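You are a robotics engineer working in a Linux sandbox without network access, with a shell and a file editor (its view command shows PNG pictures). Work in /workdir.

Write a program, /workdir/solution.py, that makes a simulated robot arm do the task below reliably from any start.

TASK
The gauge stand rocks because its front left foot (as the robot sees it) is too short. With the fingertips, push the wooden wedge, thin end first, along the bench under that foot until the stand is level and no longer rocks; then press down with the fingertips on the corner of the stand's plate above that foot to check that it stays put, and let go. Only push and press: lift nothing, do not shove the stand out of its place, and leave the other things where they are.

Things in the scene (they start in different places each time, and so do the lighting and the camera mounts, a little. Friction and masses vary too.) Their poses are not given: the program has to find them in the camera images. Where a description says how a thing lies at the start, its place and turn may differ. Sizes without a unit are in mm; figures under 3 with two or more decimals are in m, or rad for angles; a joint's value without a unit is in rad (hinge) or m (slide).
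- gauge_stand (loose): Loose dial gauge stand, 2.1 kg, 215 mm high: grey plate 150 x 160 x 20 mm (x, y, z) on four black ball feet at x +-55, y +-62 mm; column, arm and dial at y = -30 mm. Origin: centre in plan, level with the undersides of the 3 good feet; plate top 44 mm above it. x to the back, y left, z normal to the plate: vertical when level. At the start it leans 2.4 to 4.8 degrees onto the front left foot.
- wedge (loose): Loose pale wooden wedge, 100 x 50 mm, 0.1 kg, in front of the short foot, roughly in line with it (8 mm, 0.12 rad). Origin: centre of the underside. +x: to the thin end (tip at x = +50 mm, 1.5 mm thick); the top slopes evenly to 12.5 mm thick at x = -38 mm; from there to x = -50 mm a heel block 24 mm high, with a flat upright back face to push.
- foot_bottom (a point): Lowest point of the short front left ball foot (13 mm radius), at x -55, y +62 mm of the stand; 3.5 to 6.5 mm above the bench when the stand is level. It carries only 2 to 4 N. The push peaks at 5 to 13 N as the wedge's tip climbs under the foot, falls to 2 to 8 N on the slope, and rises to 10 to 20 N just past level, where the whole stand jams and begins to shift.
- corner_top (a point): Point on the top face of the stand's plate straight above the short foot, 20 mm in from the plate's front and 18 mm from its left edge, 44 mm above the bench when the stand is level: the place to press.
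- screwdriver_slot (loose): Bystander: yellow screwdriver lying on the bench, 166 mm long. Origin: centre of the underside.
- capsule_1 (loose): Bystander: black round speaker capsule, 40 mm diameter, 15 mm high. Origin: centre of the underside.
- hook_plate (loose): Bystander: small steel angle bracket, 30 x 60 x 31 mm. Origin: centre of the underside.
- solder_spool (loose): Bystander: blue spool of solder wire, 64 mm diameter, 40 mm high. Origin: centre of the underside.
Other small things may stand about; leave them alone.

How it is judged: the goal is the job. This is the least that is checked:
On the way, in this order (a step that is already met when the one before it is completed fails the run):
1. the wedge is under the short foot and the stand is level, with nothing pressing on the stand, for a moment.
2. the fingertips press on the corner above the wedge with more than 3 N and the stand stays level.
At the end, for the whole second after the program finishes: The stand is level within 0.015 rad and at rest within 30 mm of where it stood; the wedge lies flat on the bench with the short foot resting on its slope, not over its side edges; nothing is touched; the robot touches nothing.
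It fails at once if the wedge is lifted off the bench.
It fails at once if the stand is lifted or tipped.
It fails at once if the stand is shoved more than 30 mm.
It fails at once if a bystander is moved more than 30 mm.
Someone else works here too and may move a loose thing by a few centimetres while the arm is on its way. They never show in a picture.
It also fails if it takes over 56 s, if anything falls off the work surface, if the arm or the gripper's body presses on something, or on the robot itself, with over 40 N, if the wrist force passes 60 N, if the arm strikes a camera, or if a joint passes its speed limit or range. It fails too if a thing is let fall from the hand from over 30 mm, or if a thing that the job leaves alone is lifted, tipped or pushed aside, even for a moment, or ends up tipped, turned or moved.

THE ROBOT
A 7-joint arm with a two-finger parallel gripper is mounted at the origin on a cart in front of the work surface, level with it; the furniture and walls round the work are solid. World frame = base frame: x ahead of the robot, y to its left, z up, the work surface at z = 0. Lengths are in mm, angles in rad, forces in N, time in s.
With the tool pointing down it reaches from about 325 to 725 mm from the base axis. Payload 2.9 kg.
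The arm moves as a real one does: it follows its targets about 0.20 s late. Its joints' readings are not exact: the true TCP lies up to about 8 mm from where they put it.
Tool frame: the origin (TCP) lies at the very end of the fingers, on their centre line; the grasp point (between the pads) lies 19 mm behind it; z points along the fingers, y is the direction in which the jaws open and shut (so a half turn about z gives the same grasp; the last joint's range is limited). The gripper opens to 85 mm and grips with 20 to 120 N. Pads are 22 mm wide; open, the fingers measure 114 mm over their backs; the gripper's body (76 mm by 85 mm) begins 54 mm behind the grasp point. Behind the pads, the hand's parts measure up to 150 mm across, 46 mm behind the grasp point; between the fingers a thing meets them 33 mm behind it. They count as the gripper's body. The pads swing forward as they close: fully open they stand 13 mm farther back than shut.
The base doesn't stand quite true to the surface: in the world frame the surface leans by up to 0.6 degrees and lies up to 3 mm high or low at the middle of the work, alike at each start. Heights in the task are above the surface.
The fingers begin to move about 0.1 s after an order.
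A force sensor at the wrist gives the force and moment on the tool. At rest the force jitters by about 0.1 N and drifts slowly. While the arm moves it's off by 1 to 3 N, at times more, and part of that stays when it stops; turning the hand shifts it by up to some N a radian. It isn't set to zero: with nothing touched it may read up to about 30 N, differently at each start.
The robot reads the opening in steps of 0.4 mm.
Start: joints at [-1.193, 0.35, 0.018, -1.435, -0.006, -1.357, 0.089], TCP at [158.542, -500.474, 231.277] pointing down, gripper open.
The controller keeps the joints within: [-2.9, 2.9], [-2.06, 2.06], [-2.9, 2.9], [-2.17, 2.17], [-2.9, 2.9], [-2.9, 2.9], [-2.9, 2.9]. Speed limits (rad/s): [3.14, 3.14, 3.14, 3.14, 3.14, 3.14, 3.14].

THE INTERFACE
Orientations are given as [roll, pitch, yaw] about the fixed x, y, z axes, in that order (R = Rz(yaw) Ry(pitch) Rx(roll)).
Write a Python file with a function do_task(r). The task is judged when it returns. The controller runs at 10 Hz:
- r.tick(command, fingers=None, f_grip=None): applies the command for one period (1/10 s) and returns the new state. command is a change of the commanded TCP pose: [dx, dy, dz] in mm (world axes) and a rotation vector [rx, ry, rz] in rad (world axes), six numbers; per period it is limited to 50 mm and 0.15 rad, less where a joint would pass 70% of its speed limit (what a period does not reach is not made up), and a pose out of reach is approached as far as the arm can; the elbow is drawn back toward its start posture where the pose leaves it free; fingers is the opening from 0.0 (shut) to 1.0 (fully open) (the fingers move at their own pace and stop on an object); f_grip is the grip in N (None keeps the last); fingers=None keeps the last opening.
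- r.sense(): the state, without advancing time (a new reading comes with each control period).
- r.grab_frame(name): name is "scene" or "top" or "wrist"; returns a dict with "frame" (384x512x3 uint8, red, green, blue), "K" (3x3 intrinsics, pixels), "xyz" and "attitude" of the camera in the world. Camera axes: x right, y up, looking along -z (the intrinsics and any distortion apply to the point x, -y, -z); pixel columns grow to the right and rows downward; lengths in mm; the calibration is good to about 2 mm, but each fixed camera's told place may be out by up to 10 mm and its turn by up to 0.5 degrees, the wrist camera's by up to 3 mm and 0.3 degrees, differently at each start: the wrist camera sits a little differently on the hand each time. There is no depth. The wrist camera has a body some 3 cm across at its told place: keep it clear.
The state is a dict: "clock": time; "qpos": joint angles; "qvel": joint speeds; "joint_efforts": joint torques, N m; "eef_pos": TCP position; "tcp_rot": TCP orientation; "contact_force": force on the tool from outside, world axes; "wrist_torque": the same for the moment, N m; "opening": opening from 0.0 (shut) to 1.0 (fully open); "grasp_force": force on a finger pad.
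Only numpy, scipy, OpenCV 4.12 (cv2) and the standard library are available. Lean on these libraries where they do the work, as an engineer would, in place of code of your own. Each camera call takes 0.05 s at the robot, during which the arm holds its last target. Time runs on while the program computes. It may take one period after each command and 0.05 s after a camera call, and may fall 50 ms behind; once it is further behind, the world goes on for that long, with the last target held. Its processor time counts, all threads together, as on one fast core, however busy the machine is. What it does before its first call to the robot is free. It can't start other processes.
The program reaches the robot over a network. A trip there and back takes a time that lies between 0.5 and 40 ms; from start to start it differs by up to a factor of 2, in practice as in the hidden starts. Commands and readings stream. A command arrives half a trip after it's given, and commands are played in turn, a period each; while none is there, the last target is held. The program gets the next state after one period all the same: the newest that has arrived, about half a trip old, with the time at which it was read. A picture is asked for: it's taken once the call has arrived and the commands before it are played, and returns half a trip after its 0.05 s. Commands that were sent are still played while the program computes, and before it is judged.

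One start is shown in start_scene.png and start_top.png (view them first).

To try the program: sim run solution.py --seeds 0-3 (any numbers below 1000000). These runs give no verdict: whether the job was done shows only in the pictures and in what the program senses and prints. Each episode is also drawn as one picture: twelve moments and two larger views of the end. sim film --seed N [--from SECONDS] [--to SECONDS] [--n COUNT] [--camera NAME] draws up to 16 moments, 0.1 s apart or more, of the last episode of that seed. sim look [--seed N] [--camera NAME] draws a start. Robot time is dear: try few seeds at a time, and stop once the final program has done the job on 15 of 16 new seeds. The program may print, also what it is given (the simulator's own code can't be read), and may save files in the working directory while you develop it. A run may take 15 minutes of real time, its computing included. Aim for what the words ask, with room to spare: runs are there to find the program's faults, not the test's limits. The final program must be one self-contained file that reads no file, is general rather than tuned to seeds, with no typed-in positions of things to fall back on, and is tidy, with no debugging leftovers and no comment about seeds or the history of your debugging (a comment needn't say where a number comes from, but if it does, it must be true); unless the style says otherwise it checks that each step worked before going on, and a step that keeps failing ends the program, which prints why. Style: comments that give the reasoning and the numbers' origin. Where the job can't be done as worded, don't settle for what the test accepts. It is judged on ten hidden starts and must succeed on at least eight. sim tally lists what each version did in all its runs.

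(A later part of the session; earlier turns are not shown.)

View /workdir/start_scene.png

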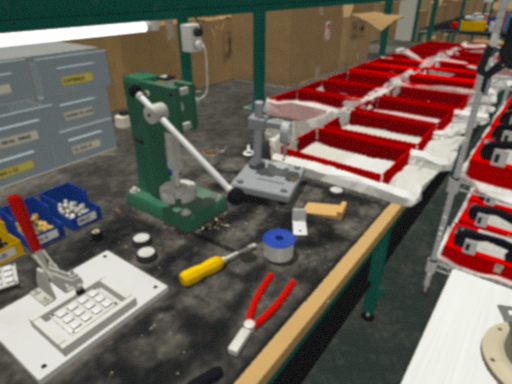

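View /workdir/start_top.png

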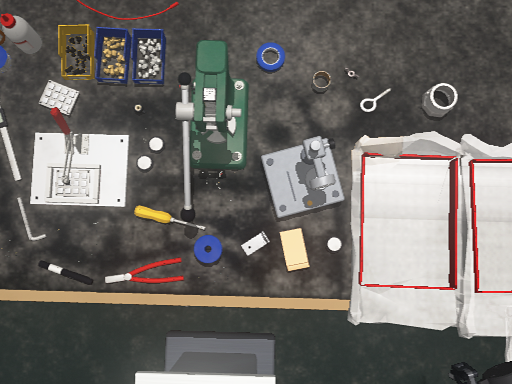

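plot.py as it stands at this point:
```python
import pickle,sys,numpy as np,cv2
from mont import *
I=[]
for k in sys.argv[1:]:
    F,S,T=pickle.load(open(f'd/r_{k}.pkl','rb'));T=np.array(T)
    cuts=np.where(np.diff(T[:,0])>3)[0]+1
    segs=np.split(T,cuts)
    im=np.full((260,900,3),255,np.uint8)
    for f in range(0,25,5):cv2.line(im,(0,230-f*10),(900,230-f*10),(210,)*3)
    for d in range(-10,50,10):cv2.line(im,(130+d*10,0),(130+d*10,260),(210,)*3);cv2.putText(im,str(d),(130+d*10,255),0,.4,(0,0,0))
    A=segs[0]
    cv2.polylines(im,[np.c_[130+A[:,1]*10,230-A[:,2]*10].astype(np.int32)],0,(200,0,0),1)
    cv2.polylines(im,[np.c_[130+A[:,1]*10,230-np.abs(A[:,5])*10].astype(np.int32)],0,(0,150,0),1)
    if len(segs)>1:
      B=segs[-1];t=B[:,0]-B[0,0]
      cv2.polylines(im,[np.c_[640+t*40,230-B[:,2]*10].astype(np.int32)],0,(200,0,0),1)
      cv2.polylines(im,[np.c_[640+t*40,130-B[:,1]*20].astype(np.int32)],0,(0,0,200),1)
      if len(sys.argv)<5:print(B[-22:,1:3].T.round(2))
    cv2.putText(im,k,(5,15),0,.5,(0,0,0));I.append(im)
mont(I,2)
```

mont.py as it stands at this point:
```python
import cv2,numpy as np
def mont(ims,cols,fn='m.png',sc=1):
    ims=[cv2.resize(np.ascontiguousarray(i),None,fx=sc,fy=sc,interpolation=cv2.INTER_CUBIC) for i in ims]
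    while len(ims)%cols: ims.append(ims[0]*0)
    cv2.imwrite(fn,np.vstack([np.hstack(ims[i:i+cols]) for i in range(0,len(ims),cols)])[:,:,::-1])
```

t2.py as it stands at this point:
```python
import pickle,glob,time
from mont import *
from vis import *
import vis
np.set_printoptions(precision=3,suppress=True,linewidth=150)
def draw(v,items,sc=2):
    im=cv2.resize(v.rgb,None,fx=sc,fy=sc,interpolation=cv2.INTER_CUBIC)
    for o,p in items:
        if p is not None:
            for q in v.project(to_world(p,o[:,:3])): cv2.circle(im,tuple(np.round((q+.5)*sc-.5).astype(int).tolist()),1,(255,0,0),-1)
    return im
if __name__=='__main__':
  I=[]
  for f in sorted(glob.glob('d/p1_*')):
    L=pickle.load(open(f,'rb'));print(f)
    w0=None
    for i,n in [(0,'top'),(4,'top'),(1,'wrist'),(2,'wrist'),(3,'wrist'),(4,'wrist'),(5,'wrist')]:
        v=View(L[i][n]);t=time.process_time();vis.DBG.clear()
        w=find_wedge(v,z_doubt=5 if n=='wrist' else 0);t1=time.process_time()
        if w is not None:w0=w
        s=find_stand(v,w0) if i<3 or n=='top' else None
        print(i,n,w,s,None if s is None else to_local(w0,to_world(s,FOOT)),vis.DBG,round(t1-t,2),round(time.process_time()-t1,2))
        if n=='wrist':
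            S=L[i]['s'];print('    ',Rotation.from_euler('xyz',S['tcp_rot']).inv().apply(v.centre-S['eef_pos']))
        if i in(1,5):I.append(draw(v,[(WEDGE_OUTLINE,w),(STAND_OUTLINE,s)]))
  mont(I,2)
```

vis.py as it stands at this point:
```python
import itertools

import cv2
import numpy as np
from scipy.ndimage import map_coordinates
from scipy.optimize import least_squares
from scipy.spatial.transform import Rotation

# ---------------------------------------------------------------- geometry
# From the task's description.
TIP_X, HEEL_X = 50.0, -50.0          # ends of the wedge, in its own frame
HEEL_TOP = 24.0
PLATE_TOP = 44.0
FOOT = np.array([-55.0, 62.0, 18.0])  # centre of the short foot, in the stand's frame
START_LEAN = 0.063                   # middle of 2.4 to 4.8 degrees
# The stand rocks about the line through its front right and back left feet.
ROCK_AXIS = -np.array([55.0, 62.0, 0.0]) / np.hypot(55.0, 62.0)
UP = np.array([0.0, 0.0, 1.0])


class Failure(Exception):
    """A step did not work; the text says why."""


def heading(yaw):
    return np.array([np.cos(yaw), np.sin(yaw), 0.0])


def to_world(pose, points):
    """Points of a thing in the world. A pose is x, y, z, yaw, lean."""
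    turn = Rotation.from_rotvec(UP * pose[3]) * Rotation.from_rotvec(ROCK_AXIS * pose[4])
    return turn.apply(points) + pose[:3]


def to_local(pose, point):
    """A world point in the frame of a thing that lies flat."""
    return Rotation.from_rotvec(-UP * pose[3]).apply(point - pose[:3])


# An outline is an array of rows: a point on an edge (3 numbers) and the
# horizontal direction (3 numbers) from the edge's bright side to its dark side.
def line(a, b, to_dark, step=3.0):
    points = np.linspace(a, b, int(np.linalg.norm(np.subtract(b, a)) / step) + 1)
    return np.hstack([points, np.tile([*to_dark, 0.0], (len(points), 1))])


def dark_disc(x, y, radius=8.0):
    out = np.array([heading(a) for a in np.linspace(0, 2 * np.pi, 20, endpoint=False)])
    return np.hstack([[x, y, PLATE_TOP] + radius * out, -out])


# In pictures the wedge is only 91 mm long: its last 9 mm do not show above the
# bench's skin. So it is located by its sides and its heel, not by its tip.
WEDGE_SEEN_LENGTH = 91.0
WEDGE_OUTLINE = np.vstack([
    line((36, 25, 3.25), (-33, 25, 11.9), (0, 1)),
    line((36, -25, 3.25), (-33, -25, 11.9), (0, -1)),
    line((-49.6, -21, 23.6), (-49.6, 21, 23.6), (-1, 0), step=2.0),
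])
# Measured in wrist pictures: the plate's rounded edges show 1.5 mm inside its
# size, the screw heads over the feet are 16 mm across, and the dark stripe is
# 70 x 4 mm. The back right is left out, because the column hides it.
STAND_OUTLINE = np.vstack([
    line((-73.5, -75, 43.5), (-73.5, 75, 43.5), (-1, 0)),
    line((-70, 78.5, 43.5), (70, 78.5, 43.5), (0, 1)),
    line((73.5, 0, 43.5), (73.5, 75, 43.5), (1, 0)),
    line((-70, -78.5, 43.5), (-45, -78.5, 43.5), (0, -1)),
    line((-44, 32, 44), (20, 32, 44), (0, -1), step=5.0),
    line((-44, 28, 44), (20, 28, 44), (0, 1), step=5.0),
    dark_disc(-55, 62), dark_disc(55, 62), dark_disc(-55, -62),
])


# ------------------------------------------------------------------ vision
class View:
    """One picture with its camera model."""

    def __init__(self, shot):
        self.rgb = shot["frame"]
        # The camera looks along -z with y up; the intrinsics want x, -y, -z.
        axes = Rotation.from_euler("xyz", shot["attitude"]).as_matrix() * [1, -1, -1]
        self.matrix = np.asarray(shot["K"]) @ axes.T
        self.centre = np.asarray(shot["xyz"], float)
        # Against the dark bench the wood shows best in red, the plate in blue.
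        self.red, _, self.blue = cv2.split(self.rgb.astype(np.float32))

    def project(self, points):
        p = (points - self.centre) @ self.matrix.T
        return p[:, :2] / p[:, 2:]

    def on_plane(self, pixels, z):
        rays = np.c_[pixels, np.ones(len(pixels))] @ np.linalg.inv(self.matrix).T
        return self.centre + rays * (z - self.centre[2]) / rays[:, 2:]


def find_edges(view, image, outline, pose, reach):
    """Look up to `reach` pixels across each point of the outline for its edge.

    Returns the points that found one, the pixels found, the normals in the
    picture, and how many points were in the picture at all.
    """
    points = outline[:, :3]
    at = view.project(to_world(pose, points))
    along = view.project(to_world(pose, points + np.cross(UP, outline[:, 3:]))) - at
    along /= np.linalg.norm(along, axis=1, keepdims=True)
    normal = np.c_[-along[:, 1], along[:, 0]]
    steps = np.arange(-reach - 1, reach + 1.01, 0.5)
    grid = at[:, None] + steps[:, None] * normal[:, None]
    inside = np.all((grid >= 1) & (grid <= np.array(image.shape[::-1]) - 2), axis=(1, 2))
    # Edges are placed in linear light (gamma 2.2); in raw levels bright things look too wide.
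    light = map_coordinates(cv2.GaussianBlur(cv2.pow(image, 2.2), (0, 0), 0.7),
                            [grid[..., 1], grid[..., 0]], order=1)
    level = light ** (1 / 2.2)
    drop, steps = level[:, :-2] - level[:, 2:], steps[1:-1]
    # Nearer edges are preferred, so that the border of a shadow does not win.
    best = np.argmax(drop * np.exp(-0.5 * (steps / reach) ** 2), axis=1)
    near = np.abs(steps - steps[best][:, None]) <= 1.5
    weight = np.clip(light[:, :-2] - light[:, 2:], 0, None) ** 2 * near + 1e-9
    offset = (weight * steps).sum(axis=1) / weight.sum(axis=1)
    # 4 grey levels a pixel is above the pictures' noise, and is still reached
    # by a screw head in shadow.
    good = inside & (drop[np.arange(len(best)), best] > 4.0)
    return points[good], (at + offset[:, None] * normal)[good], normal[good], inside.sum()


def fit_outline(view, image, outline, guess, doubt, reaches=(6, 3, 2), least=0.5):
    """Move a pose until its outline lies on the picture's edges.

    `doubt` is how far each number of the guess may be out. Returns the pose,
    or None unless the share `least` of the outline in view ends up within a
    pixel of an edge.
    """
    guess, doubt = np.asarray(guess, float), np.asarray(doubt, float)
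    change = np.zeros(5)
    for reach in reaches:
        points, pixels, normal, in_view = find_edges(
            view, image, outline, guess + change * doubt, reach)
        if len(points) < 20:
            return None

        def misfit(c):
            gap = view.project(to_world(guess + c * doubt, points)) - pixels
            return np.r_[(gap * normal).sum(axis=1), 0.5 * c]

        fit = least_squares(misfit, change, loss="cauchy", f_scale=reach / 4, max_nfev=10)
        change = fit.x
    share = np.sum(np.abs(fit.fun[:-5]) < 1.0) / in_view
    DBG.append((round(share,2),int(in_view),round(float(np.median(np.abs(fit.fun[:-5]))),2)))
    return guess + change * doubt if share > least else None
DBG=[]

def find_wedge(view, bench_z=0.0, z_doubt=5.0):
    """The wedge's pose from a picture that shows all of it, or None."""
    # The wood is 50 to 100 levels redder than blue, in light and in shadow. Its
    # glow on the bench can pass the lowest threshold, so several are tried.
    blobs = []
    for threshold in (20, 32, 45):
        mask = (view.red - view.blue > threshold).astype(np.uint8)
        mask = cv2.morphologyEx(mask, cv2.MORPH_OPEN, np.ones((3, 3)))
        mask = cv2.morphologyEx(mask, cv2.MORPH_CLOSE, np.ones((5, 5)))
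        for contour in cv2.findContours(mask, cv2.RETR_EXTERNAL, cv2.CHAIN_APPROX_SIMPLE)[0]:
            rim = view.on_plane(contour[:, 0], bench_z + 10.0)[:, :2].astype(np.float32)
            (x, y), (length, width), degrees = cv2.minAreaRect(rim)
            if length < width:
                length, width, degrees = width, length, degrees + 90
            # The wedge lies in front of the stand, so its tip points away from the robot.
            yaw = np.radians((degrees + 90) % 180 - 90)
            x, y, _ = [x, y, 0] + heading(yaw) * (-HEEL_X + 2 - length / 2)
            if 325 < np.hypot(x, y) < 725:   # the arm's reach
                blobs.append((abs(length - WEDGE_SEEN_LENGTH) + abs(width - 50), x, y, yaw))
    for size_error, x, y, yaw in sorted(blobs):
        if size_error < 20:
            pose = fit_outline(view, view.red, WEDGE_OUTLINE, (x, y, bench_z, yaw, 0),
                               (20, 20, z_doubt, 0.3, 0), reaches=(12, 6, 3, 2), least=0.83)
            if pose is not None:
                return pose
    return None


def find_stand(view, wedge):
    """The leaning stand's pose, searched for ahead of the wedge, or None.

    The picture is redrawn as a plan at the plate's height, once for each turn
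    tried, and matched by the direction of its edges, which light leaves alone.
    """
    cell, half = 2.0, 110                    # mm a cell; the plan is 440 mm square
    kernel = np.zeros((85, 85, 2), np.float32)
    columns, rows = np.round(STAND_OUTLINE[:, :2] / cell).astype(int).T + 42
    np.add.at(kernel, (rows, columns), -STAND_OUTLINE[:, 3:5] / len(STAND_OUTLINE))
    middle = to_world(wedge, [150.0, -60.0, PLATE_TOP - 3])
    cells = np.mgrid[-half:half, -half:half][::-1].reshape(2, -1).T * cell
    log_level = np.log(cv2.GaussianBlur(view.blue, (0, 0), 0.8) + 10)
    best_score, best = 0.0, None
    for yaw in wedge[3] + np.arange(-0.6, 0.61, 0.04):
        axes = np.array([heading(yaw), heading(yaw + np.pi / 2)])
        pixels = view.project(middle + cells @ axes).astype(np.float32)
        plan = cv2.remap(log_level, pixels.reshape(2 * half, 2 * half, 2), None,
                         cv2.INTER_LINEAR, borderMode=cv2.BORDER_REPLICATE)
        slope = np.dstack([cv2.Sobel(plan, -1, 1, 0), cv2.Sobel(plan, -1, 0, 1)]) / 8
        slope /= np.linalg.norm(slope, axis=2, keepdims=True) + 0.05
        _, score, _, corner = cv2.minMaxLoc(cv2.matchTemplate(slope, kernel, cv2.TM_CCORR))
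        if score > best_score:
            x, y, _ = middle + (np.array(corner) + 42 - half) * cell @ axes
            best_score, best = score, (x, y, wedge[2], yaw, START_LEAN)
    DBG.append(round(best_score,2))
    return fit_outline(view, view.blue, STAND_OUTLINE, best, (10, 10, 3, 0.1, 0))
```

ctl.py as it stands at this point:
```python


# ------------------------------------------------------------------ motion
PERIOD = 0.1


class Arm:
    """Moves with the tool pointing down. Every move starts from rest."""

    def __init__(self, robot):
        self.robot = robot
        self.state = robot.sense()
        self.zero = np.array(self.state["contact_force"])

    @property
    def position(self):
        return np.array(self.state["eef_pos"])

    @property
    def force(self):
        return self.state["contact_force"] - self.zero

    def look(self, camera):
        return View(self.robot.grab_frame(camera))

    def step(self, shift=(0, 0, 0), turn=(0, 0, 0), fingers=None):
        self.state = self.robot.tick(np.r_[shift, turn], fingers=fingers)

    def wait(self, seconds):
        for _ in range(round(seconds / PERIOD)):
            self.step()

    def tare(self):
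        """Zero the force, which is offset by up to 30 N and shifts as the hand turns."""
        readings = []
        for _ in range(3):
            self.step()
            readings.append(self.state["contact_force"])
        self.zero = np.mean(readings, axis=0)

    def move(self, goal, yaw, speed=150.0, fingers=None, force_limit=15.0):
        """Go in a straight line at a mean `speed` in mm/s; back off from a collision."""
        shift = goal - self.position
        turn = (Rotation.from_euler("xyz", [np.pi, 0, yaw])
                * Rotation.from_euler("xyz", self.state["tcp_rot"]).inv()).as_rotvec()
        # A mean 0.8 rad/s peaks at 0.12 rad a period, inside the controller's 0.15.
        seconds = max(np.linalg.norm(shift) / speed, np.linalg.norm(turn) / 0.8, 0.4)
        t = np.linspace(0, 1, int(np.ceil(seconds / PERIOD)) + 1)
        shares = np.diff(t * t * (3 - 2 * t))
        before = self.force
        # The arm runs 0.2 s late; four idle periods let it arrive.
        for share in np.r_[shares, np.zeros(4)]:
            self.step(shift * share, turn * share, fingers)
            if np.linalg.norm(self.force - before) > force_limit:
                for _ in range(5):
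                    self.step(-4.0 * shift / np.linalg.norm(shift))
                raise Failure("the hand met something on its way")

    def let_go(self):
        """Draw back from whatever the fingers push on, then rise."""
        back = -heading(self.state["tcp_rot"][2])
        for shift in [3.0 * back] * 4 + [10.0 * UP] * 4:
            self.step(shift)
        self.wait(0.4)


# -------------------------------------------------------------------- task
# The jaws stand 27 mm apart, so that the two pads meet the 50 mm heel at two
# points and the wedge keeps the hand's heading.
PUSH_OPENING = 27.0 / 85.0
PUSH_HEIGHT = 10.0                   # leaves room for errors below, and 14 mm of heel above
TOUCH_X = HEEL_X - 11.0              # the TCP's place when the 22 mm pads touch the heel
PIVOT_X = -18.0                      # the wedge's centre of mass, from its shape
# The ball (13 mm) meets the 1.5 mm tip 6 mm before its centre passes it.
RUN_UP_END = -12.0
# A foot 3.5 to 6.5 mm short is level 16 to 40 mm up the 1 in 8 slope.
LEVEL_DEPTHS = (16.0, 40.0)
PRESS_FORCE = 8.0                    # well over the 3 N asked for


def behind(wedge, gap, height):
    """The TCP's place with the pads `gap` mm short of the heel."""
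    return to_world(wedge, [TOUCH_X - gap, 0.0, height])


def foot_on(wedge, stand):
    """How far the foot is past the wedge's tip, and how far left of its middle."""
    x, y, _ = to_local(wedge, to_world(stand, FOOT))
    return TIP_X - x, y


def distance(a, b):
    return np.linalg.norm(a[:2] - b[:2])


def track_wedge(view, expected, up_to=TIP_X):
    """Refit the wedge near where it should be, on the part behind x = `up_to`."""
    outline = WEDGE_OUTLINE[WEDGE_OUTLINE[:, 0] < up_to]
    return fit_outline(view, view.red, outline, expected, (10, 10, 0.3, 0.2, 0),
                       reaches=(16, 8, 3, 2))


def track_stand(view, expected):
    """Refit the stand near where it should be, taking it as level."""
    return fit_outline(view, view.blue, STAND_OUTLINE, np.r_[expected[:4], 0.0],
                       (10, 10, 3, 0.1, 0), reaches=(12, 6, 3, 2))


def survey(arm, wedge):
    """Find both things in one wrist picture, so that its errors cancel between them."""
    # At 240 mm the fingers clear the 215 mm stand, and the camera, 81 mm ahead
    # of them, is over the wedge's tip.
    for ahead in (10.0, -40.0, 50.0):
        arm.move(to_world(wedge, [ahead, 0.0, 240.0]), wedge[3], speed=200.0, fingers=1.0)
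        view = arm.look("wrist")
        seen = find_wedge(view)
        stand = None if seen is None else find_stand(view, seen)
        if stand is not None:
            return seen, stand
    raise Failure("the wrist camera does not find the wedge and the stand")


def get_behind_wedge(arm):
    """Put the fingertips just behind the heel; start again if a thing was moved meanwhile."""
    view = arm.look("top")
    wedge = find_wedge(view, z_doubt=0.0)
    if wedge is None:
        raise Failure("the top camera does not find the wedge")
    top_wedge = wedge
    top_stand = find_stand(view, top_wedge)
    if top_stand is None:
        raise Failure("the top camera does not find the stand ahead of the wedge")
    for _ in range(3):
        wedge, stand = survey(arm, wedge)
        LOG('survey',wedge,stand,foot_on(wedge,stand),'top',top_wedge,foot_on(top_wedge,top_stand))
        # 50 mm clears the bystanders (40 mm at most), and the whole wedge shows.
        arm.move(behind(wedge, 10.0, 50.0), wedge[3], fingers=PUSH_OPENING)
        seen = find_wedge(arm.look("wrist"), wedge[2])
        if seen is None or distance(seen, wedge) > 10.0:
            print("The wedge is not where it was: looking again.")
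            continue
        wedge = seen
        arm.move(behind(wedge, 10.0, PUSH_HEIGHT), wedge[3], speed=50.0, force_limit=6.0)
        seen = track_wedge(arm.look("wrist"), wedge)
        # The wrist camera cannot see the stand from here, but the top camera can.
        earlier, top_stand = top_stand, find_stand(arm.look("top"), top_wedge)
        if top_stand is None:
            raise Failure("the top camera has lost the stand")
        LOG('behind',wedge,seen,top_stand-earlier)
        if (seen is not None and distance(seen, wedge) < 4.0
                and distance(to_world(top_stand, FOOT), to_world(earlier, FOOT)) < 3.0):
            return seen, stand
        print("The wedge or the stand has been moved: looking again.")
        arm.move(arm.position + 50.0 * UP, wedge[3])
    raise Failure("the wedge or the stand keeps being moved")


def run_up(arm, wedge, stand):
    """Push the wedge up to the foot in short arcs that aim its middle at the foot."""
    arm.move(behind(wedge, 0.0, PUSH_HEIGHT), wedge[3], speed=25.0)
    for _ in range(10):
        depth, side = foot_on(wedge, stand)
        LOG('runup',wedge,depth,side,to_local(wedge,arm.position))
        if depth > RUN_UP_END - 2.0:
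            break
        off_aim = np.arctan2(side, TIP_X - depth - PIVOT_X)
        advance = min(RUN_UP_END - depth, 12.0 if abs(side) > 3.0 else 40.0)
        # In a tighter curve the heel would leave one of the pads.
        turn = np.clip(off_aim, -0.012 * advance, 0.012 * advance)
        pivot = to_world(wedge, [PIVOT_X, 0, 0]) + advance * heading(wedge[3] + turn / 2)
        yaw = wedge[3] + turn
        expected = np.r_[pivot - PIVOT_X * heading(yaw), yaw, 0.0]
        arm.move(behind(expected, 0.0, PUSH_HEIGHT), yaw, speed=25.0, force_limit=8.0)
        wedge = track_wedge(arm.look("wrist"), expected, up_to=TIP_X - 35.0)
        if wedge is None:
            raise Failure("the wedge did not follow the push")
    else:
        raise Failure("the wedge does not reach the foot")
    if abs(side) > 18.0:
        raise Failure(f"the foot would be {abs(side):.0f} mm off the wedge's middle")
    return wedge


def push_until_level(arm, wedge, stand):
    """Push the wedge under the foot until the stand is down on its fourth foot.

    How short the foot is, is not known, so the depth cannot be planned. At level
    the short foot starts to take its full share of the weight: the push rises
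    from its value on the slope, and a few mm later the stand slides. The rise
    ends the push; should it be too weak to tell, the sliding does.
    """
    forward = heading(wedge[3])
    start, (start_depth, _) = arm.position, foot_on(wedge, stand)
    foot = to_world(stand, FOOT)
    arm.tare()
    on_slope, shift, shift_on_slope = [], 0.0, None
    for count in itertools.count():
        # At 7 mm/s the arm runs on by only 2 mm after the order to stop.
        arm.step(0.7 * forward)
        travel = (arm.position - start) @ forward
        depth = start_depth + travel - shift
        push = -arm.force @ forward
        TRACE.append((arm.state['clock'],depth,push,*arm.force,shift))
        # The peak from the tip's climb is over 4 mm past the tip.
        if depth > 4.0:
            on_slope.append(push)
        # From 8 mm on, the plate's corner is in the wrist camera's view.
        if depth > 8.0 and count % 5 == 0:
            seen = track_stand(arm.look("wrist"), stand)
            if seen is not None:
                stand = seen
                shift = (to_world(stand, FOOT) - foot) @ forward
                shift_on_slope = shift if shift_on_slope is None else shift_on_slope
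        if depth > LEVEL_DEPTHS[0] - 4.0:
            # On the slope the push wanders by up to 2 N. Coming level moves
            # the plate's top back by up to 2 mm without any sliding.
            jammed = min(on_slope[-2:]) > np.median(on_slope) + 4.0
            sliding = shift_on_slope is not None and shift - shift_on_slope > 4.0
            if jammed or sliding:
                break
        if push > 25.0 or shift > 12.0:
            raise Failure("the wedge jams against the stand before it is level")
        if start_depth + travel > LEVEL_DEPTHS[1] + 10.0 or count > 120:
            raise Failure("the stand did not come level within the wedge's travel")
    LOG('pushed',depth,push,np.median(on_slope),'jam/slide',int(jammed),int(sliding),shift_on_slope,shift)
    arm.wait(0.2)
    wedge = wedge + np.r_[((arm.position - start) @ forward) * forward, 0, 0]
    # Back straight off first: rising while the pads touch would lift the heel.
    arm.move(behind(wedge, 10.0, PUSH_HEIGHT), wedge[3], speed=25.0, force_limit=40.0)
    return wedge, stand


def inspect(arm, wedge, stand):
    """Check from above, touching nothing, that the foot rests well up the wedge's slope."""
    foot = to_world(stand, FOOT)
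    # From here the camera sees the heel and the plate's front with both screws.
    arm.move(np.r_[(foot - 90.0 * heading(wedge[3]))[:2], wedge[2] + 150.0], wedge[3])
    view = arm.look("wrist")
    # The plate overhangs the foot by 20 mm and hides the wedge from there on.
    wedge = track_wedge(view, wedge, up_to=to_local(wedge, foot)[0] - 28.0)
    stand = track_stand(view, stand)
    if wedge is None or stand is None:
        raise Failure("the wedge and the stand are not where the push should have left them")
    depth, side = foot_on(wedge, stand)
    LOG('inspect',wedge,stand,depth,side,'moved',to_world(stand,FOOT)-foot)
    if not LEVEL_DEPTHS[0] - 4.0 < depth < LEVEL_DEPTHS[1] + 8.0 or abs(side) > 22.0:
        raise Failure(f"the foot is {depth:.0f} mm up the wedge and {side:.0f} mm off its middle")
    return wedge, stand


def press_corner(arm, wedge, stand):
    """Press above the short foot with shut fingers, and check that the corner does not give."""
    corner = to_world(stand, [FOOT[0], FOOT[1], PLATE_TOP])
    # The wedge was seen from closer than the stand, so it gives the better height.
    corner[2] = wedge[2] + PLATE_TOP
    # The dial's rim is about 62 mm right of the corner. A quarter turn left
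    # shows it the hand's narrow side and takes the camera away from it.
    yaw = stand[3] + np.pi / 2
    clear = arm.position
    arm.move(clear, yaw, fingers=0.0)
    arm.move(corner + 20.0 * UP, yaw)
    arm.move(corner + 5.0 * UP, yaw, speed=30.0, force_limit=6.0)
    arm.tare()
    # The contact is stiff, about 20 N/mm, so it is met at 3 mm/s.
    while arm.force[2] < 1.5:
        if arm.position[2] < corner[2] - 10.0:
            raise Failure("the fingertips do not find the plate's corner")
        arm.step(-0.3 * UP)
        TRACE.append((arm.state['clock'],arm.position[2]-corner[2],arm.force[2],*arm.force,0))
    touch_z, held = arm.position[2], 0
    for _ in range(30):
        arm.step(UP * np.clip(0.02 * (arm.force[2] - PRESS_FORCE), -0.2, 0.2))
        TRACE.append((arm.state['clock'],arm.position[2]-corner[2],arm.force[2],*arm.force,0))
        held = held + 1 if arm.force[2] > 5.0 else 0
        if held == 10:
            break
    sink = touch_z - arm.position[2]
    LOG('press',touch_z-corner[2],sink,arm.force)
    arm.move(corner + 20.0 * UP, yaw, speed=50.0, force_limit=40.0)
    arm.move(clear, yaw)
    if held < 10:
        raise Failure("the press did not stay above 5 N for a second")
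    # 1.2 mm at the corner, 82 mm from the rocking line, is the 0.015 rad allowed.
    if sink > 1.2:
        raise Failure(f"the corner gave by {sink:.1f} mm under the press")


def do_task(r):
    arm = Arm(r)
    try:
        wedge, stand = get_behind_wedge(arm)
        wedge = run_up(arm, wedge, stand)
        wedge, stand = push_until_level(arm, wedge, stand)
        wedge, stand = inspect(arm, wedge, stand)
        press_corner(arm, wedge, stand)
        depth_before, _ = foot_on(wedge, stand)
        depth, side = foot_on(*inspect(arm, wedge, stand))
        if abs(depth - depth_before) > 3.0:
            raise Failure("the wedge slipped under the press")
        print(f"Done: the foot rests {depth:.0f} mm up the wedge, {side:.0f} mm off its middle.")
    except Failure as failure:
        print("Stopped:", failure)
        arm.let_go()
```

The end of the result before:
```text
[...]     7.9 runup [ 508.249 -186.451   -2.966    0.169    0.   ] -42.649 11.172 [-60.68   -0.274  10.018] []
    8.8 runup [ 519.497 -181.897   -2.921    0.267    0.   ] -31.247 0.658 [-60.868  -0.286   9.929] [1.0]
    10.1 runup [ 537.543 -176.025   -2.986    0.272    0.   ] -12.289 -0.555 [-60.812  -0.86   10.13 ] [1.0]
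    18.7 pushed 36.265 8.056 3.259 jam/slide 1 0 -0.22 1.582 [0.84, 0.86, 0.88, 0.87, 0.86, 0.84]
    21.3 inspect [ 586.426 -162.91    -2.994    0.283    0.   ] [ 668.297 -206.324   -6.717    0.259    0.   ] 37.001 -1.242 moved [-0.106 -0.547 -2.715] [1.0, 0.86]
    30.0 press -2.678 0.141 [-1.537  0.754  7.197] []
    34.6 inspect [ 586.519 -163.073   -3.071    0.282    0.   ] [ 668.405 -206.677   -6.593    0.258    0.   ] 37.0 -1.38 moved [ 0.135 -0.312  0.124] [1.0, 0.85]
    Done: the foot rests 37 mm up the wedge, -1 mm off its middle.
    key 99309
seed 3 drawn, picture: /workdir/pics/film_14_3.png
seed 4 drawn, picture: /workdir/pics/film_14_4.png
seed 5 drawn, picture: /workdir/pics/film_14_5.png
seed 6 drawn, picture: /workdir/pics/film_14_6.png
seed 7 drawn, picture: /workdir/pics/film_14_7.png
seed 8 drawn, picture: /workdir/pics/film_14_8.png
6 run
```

```bash
cd /workdir; python3 plot.py $(grep key log1 | awk '{print $2}'); python3 - <<'E'
import pickle,glob
from mont import *
I=[]
for k in "91687 100828 110435 110582 103176 103875 121619 94006 99309".split():
    F,S,T=pickle.load(open(f'd/r_{k}.pkl','rb'));t=[f['frame'] for n,f,s in F if n=='top']
    I.append(cv2.addWeighted(t[0],.5,t[1],.5,0)[90:310,120:400])
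mont(I,5,'m2.png',1.4)
F,S,T=pickle.load(open('d/r_103176.pkl','rb'));G,_,_=pickle.load(open('d/r_110435.pkl','rb'))
mont([F[3][1]['frame'],F[7][1]['frame'],G[5][1]['frame']],3,'m3.png',1.2)
E
```

View /workdir/m.png

View /workdir/m2.png

View /workdir/m3.png

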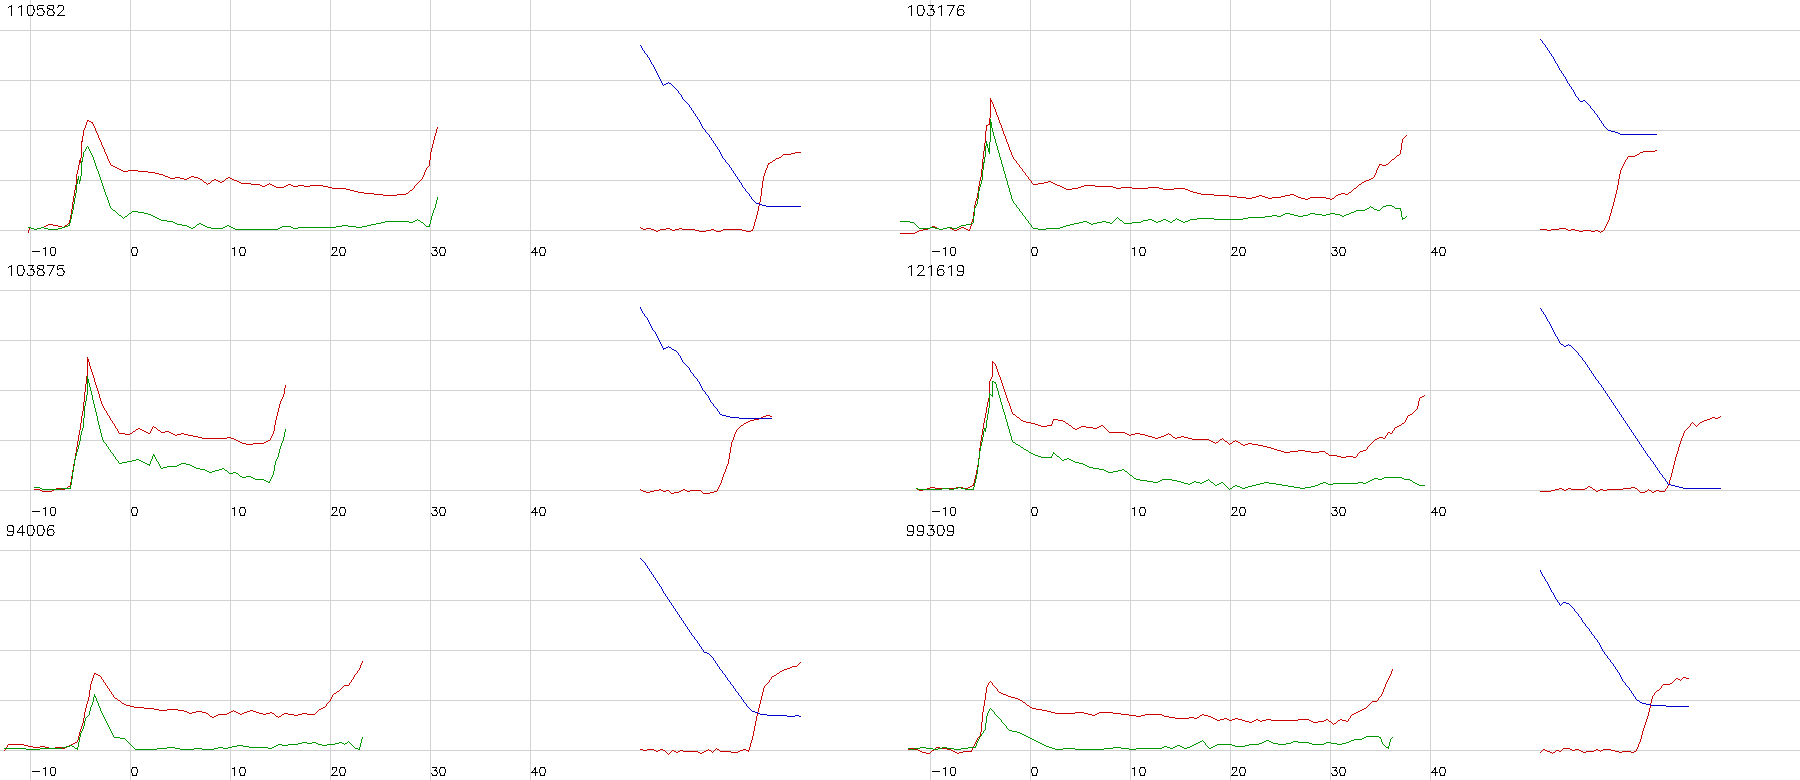

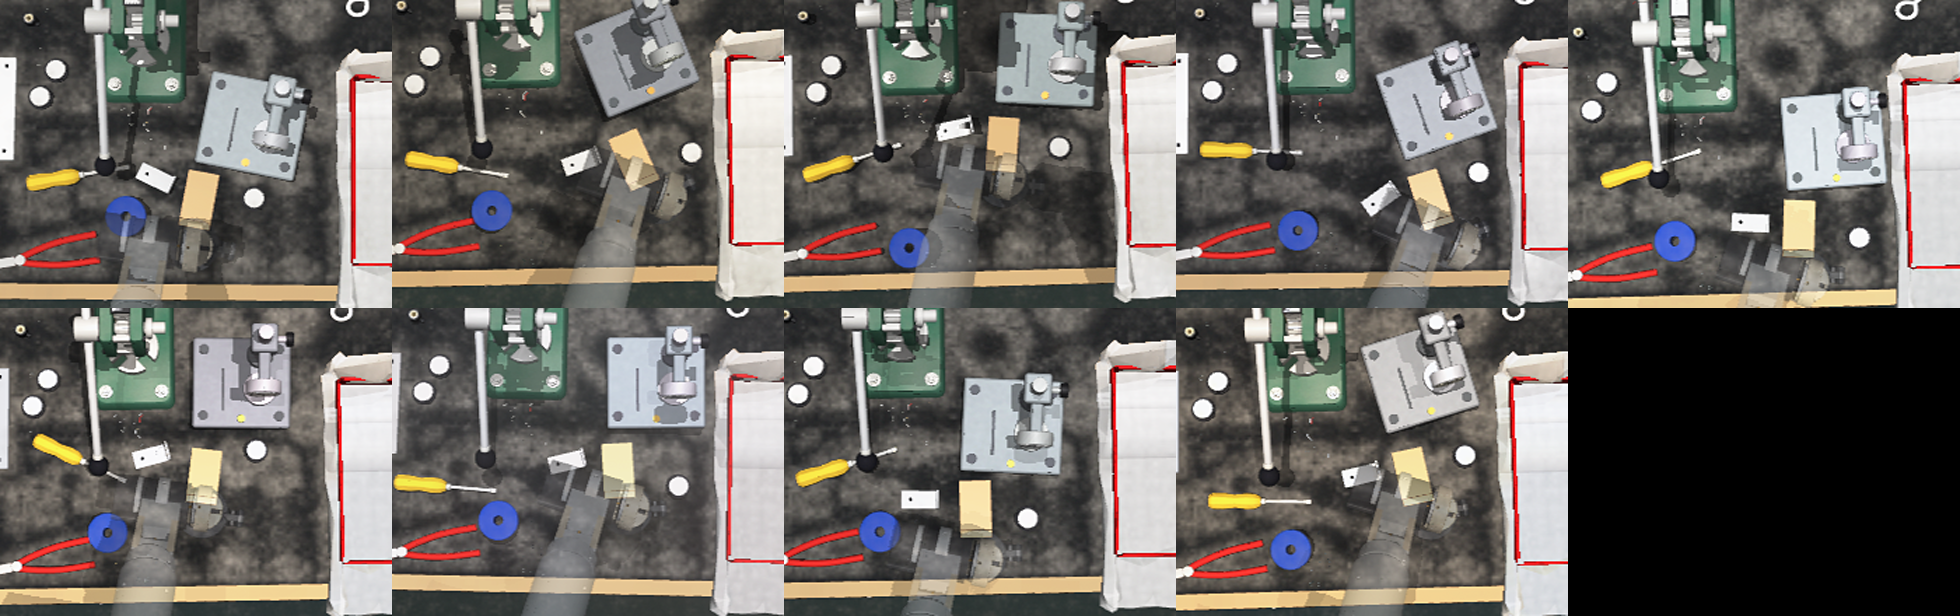

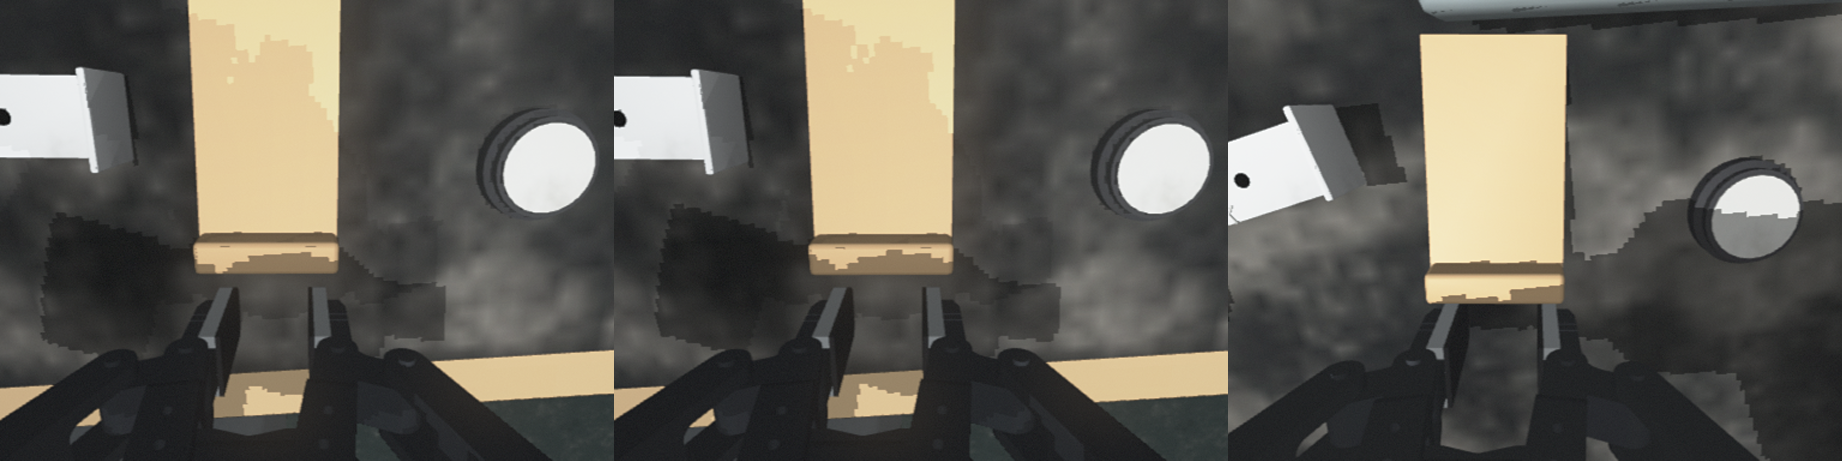

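```bash
cd /workdir; python3 - <<'E'
s=open('vis.py').read()
s=s.replace('''def find_wedge(''','''def fit_wedge(view, guess, z_doubt, up_to=TIP_X):
    """Fit the part of the wedge behind x = `up_to`; None if it is not there."""
    outline = WEDGE_OUTLINE[WEDGE_OUTLINE[:, 0] < up_to]
    # Shadows on the wood leave no edge in this picture of colour, but its
    # edges are less exact, so the last touch is by brightness.
    wood = 5.0 * np.clip(view.red - view.blue, 0.0, 45.0)
    rough = fit_outline(view, wood, outline, guess, (20, 20, 0, 0.3, 0), (16, 8, 4), least=0.0)
    if rough is None:
        return None
    return fit_outline(view, view.red, outline, rough, (5, 5, z_doubt, 0.1, 0), (3, 2), least=0.7)


def find_wedge(''')
a=s.index("            pose = fit_outline(view, view.red, WEDGE");b=s.index("            if pose is not None")
s=s[:a]+"            pose = fit_wedge(view, (x, y, bench_z, yaw, 0), z_doubt)\n"+s[b:]
open('vis.py','w').write(s)
s=open('ctl.py').read()
a=s.index("def track_wedge");b=s.index("def track_stand")
s=s[:a]+'''def track_wedge(view, expected, up_to=TIP_X):
    """Refit the wedge near where it should be, at the height already measured."""
    return fit_wedge(view, expected, 0.3, up_to)


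'''+s[b:]
s=s.replace("RUN_UP_END = -12.0","RUN_UP_END = -10.0")
s=s.replace('''12.0 if abs(side) > 3.0 else 40.0)
        # In a tighter curve the heel would leave one of the pads.
        turn = np.clip(off_aim, -0.012 * advance, 0.012 * advance)''','''8.0 if abs(side) > 3.0 else 30.0)
        # In a tighter curve than 50 mm the pads would slip on the heel.
        turn = np.clip(off_aim, -advance / 50.0, advance / 50.0)''')
s=s.replace("if depth > LEVEL_DEPTHS[0] - 4.0:","if depth > LEVEL_DEPTHS[0] - 6.0:").replace("LEVEL_DEPTHS[0] - 4.0 < depth","LEVEL_DEPTHS[0] - 8.0 < depth")
open('ctl.py','w').write(s)
E
cat > t7.py <<'E'
from t2 import *
import re
for k in "91687 100828 110435 110582 103176 103875 121619 94006 99309".split():
    F,S,T=pickle.load(open(f'd/r_{k}.pkl','rb'));print(k)
    for i,(n,f,s) in enumerate(F[:6]):
        v=View(f);vis.DBG.clear()
        if i<3: w=find_wedge(v,z_doubt=5 if i else 0,bench_z=w[2] if i==2 else 0);print(n,w,vis.DBG)
        elif i==3:
            print([ (fit_wedge(v,w+d,.3)-w).round(2)[[0,1,3]] for d in np.array([[0,0,0,0,0],[4,0,0,0,0],[-4,3,0,.05,0],[3,-3,0,-.08,0]])],[d[0] for d in vis.DBG][1::2])
E
python3 t7.py | sed 's/np.float64//g;s/array//g'
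cat > inj.py <<'E'

# dev only: play the other person, by sliding the wedge after the first survey
_survey=survey;_n=[0]
def survey(arm,wedge):
    w,s=_survey(arm,wedge);_n[0]+=1
    if _n[0]==1:
        p=arm.position;t0=arm.state['clock']
        arm.move(to_world(w,[-44,0,50]),w[3],fingers=.8)
        arm.move(to_world(w,[-44,0,8]),w[3],speed=60)
        for _ in range(8):arm.state=arm.robot.tick(np.zeros(6),fingers=.55,f_grip=20)
        arm.move(to_world(w,[-44+DX,DY,8]),w[3],speed=60,force_limit=50)
        for _ in range(5):arm.step(fingers=.8)
        arm.move(to_world(w,[-44+DX,DY,60]),w[3],force_limit=50);print('injected, took',arm.state['clock']-t0)
    return w,s
E
(cat vis.py ctl.py inj.py devtail.py; echo "DX,DY=0,-35") | sed "s#d/r_#d/e_#" > dev.py; sim run dev.py --seeds 7
(cat vis.py ctl.py inj.py devtail.py; echo "DX,DY=-10,25") | sed "s#d/r_#d/e_#" > dev.py; sim run dev.py --seeds 6
```

```text
91687
top [ 472.817 -100.713    0.      -0.186    0.   ] [((1.0), 70, 0.41), ((1.0), 70, 0.06)]
wrist [ 462.818 -106.393   -0.111   -0.181    0.   ] [((1.0), 70, 0.1), ((1.0), 70, 0.05)]
wrist [ 461.852 -107.312   -1.189   -0.186    0.   ] [((1.0), 70, 0.15), ((1.0), 70, 0.09)]
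[([-0.03, -0.36, -0.  ]), ([-0.03, -0.36, -0.  ]), ([-0.03, -0.36, -0.  ]), ([-0.03, -0.36, -0.  ])] [(1.0), (1.0), (1.0), (1.0)]
100828
top [ 497.878 -179.423    0.       0.382    0.   ] [((1.0), 70, 0.47), ((1.0), 70, 0.05)]
wrist [ 499.617 -195.297   -1.183    0.379    0.   ] [((1.0), 70, 0.31), ((1.0), 70, 0.06)]
wrist [ 498.867 -195.381   -2.771    0.376    0.   ] [((1.0), 70, 0.18), ((1.0), 70, 0.07)]
[([ 0.19, -0.06,  0.  ]), ([ 0.19, -0.06,  0.  ]), ([ 0.19, -0.06,  0.  ]), ([ 0.19, -0.06,  0.  ])] [(0.99), (0.99), (0.99), (0.99)]
110435
top [ 547.301 -144.304    0.      -0.103    0.   ] [((1.0), 70, 0.46), ((1.0), 70, 0.07)]
wrist [ 534.118 -153.274   -2.744   -0.111    0.   ] [((1.0), 70, 0.26), ((1.0), 70, 0.05)]
wrist [ 533.178 -153.077   -3.319   -0.111    0.   ] [((1.0), 70, 0.23), ((1.0), 70, 0.08)]
[([-0.18,  0.07, -0.  ]), ([-0.18,  0.07, -0.  ]), ([-0.18,  0.07, -0.  ]), ([-0.18,  0.07, -0.  ])] [(1.0), (1.0), (1.0), (1.0)]
110582
top [ 449.398 -205.215    0.       0.286    0.   ] [((1.0), 70, 0.5), ((1.0), 70, 0.09)]
wrist [ 445.978 -200.11     0.238    0.277    0.   ] [((1.0), 70, 0.2), ((1.0), 70, 0.12)]
wrist [ 445.208 -200.631   -1.516    0.278    0.   ] [((0.99), 70, 0.1), ((1.0), 70, 0.06)]
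[([ 0.03, -0.17,  0.  ]), ([ 0.03, -0.17,  0.  ]), ([ 0.03, -0.17,  0.  ]), ([ 0.03, -0.17,  0.  ])] [(1.0), (1.0), (1.0), (1.0)]
103176
top [ 425.398 -167.4      0.      -0.075    0.   ] [((1.0), 70, 0.36), ((1.0), 70, 0.09)]
wrist [ 430.02  -176.059   -4.18    -0.073    0.   ] [((1.0), 70, 0.13), ((1.0), 70, 0.08)]
wrist [ 429.222 -176.145   -4.768   -0.073    0.   ] [((1.0), 70, 0.26), ((0.99), 70, 0.12)]
[([-0.04, -0.16, -0.  ]), ([-0.04, -0.16, -0.  ]), ([-0.04, -0.16, -0.  ]), ([-0.04, -0.16, -0.  ])] [(1.0), (1.0), (1.0), (1.0)]
103875
top [ 510.935 -124.503    0.      -0.144    0.   ] [((1.0), 70, 0.37), ((1.0), 70, 0.08)]
wrist [ 511.291 -131.563   -1.805   -0.15     0.   ] [((1.0), 70, 0.19), ((1.0), 70, 0.08)]
wrist [ 509.843 -131.465   -4.351   -0.146    0.   ] [((1.0), 70, 0.23), ((1.0), 70, 0.07)]
[([ 0.14, -0.1 , -0.  ]), ([ 0.14, -0.1 , -0.  ]), ([ 0.14, -0.1 , -0.  ]), ([ 0.14, -0.1 , -0.  ])] [(0.99), (0.99), (0.99), (0.99)]
121619
top [ 509.751 -169.732    0.       0.075    0.   ] [((1.0), 70, 0.34), ((1.0), 70, 0.13)]
wrist [ 506.708 -171.515    1.509    0.065    0.   ] [((1.0), 70, 0.36), ((1.0), 70, 0.05)]
wrist [ 505.618 -171.736   -0.993    0.062    0.   ] [((1.0), 70, 0.26), ((1.0), 70, 0.09)]
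[([-0.04, -0.14,  0.  ]), ([-0.04, -0.14,  0.  ]), ([-0.04, -0.14,  0.  ]), ([-0.04, -0.14,  0.  ])] [(1.0), (1.0), (1.0), (1.0)]
94006
top [ 446.859 -123.703    0.       0.013    0.   ] [((1.0), 70, 0.47), ((1.0), 70, 0.1)]
wrist [ 440.049 -127.372   -0.774    0.004    0.   ] [((1.0), 70, 0.15), ((1.0), 70, 0.08)]
wrist [ 439.897 -127.028   -1.506    0.002    0.   ] [((1.0), 70, 0.16), ((1.0), 70, 0.07)]
[([ 0.08, -0.1 , -0.  ]), ([ 0.08, -0.1 , -0.  ]), ([ 0.08, -0.1 , -0.  ]), ([ 0.08, -0.1 , -0.  ])] [(1.0), (1.0), (1.0), (1.0)]
99309
top [ 512.388 -186.701    0.       0.173    0.   ] [((1.0), 70, 0.53), ((1.0), 70, 0.11)]
wrist [ 509.064 -186.875   -2.456    0.171    0.   ] [((1.0), 70, 0.17), ((1.0), 70, 0.05)]
wrist [ 508.275 -186.498   -3.044    0.17     0.   ] [((1.0), 70, 0.21), ((1.0), 70, 0.1)]
[([-0.03,  0.05, -0.  ]), ([-0.03,  0.05, -0.  ]), ([-0.03,  0.05, -0.  ]), ([-0.03,  0.05, -0.  ])] [(1.0), (1.0), (1.0), (1.0)]
seed 7: ran (43.13 s, 0.82 s of it while the program computed)
  peaks (forces smoothed over 0.04 s; joint_speed as a share of its limit): {'wrist_N': 9.14, 'joint_speed': 0.35}
  printed:
    injected, took 6.3584000000000005
    9.4 survey [ 440.011 -127.372   -0.866    0.003    0.   ] [ 566.811 -189.823   -5.66    -0.067    0.063] [-25.403   3.518] top [ 446.859 -123.703    0.       0.013    0.   ] [-27.379   2.874] [0.79, 1.0, 1.0, 1.0, 0.65, 0.99]
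    The wedge is not where it was: looking again.
    12.0 survey [ 442.747 -162.956   -0.696    0.004    0.   ] [ 566.867 -190.035   -5.166   -0.068    0.063] [-22.949  38.912] top [ 446.859 -123.703    0.       0.013    0.   ] [-27.379   2.874] [1.0, 1.0, 1.0, 1.0, 0.66, 0.99]
    15.4 behind [ 442.348 -162.34    -1.574    0.007    0.   ] [ 442.583 -162.329   -1.702    0.007    0.   ] [ 0.002  0.002 -0.014 -0.     0.   ] [1.0, 1.0, 1.0, 1.0, 0.79, 1.0]
    16.3 runup [ 442.583 -162.329   -1.702    0.007    0.   ] -23.207 38.101 [-61.437   0.309   9.693] []
    17.3 runup [ 451.461 -159.143   -1.738    0.159    0.   ] -18.871 24.809 [-61.591   0.243  10.145] [1.0, 1.0]
    18.2 runup [ 458.852 -154.933   -1.778    0.317    0.   ] -13.576 11.991 [-61.467  -0.099  10.057] [1.0, 1.0]
    19.1 runup [ 462.398 -151.928   -1.773    0.386    0.   ] -9.836 6.129 [-61.484  -0.176   9.982] [1.0, 0.98]
    27.0 pushed 27.554 7.06 5.013 jam/slide 0 1 0.589 6.801 [0.83, 0.81, 0.8, 0.78, 0.74, 0.78]
    29.5 inspect [ 501.688 -135.742   -1.775    0.392    0.   ] [ 569.948 -187.66    -4.813   -0.119    0.   ] 24.401 6.913 moved [ 1.145  0.923 -1.363] [0.9, 0.9, 0.9]
    37.7 press -2.719 0.175 [-1.539  0.927  8.218] []
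    41.8 inspect [ 501.833 -135.899   -1.751    0.39     0.   ] [ 569.975 -187.798   -4.625   -0.119    0.   ] 24.54 7.037 moved [ 0.011 -0.149  0.188] [0.89, 0.89, 0.91]
    Done: the foot rests 25 mm up the wedge, 7 mm off its middle.
    key 94006
seed 7 drawn, picture: /workdir/pics/film_15_7.png
1 run
seed 6: ran (47.35 s, 0.82 s of it while the program computed)
  peaks (forces smoothed over 0.04 s; joint_speed as a share of its limit): {'wrist_N': 19.5, 'joint_speed': 0.36}
  printed:
    injected, took 6.2333
    9.4 survey [ 506.667 -171.511    1.403    0.065    0.   ] [ 646.259 -232.532   -5.429    0.017    0.063] [-32.654  -4.766] top [ 509.751 -169.732    0.       0.075    0.   ] [-35.468  -5.259] [0.79, 1.0, 1.0, 1.0, 0.67, 0.99]
    The wedge is not where it was: looking again.
    12.0 survey [ 497.26  -147.781    1.809    0.086    0.   ] [ 646.302 -232.871   -4.99     0.017    0.063] [-39.945 -31.2  ] top [ 509.751 -169.732    0.       0.075    0.   ] [-35.468  -5.259] [1.0, 1.0, 1.0, 1.0, 0.66, 1.0]
    15.4 behind [ 496.217 -147.755   -0.648    0.084    0.   ] [ 496.142 -147.874   -0.801    0.084    0.   ] [ 0.199 -0.072 -0.975 -0.     0.   ] [1.0, 1.0, 1.0, 1.0, 0.79, 1.0]
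    16.3 runup [ 496.142 -147.874   -0.801    0.084    0.   ] -41.124 -31.038 [-61.388  -0.016   9.713] []
    17.3 runup [ 505.311 -149.327   -0.611   -0.069    0.   ] -35.538 -15.993 [-61.472   0.342   9.883] [1.0, 1.0]
    18.2 runup [ 513.793 -153.236   -0.598   -0.175    0.   ] -27.719 -4.458 [-62.316   0.886  10.013] [1.0, 1.0]
    19.1 runup [ 521.969 -155.799   -0.656   -0.219    0.   ] -19.302 -0.32 [-61.477   0.719  10.054] [1.0, 1.0]
    19.9 runup [ 531.575 -158.536   -0.764   -0.22     0.   ] -9.33 0.338 [-61.533   0.686  10.094] [1.0, 1.0]
    28.7 pushed 39.566 10.427 4.995 jam/slide 1 0 -1.025 1.358 [0.83, 0.83, 0.82, 0.8, 0.81, 0.82]
    31.1 inspect [ 580.733 -169.465   -0.741   -0.223    0.   ] [ 646.071 -233.4     -4.602    0.015    0.   ] 40.187 -0.59 moved [-0.444  0.389 -1.983] [1.0, 1.0, 0.87]
    40.9 press -4.907 0.138 [-0.952  0.721  7.343] []
    46.0 inspect [ 580.77  -169.628   -0.752   -0.223    0.   ] [ 646.098 -233.597   -4.211    0.015    0.   ] 40.194 -0.633 moved [ 0.02  -0.203  0.39 ] [1.0, 1.0, 0.87]
    Done: the foot rests 40 mm up the wedge, -1 mm off its middle.
    key 121619
seed 6 drawn, picture: /workdir/pics/film_16_6.png
1 run
```

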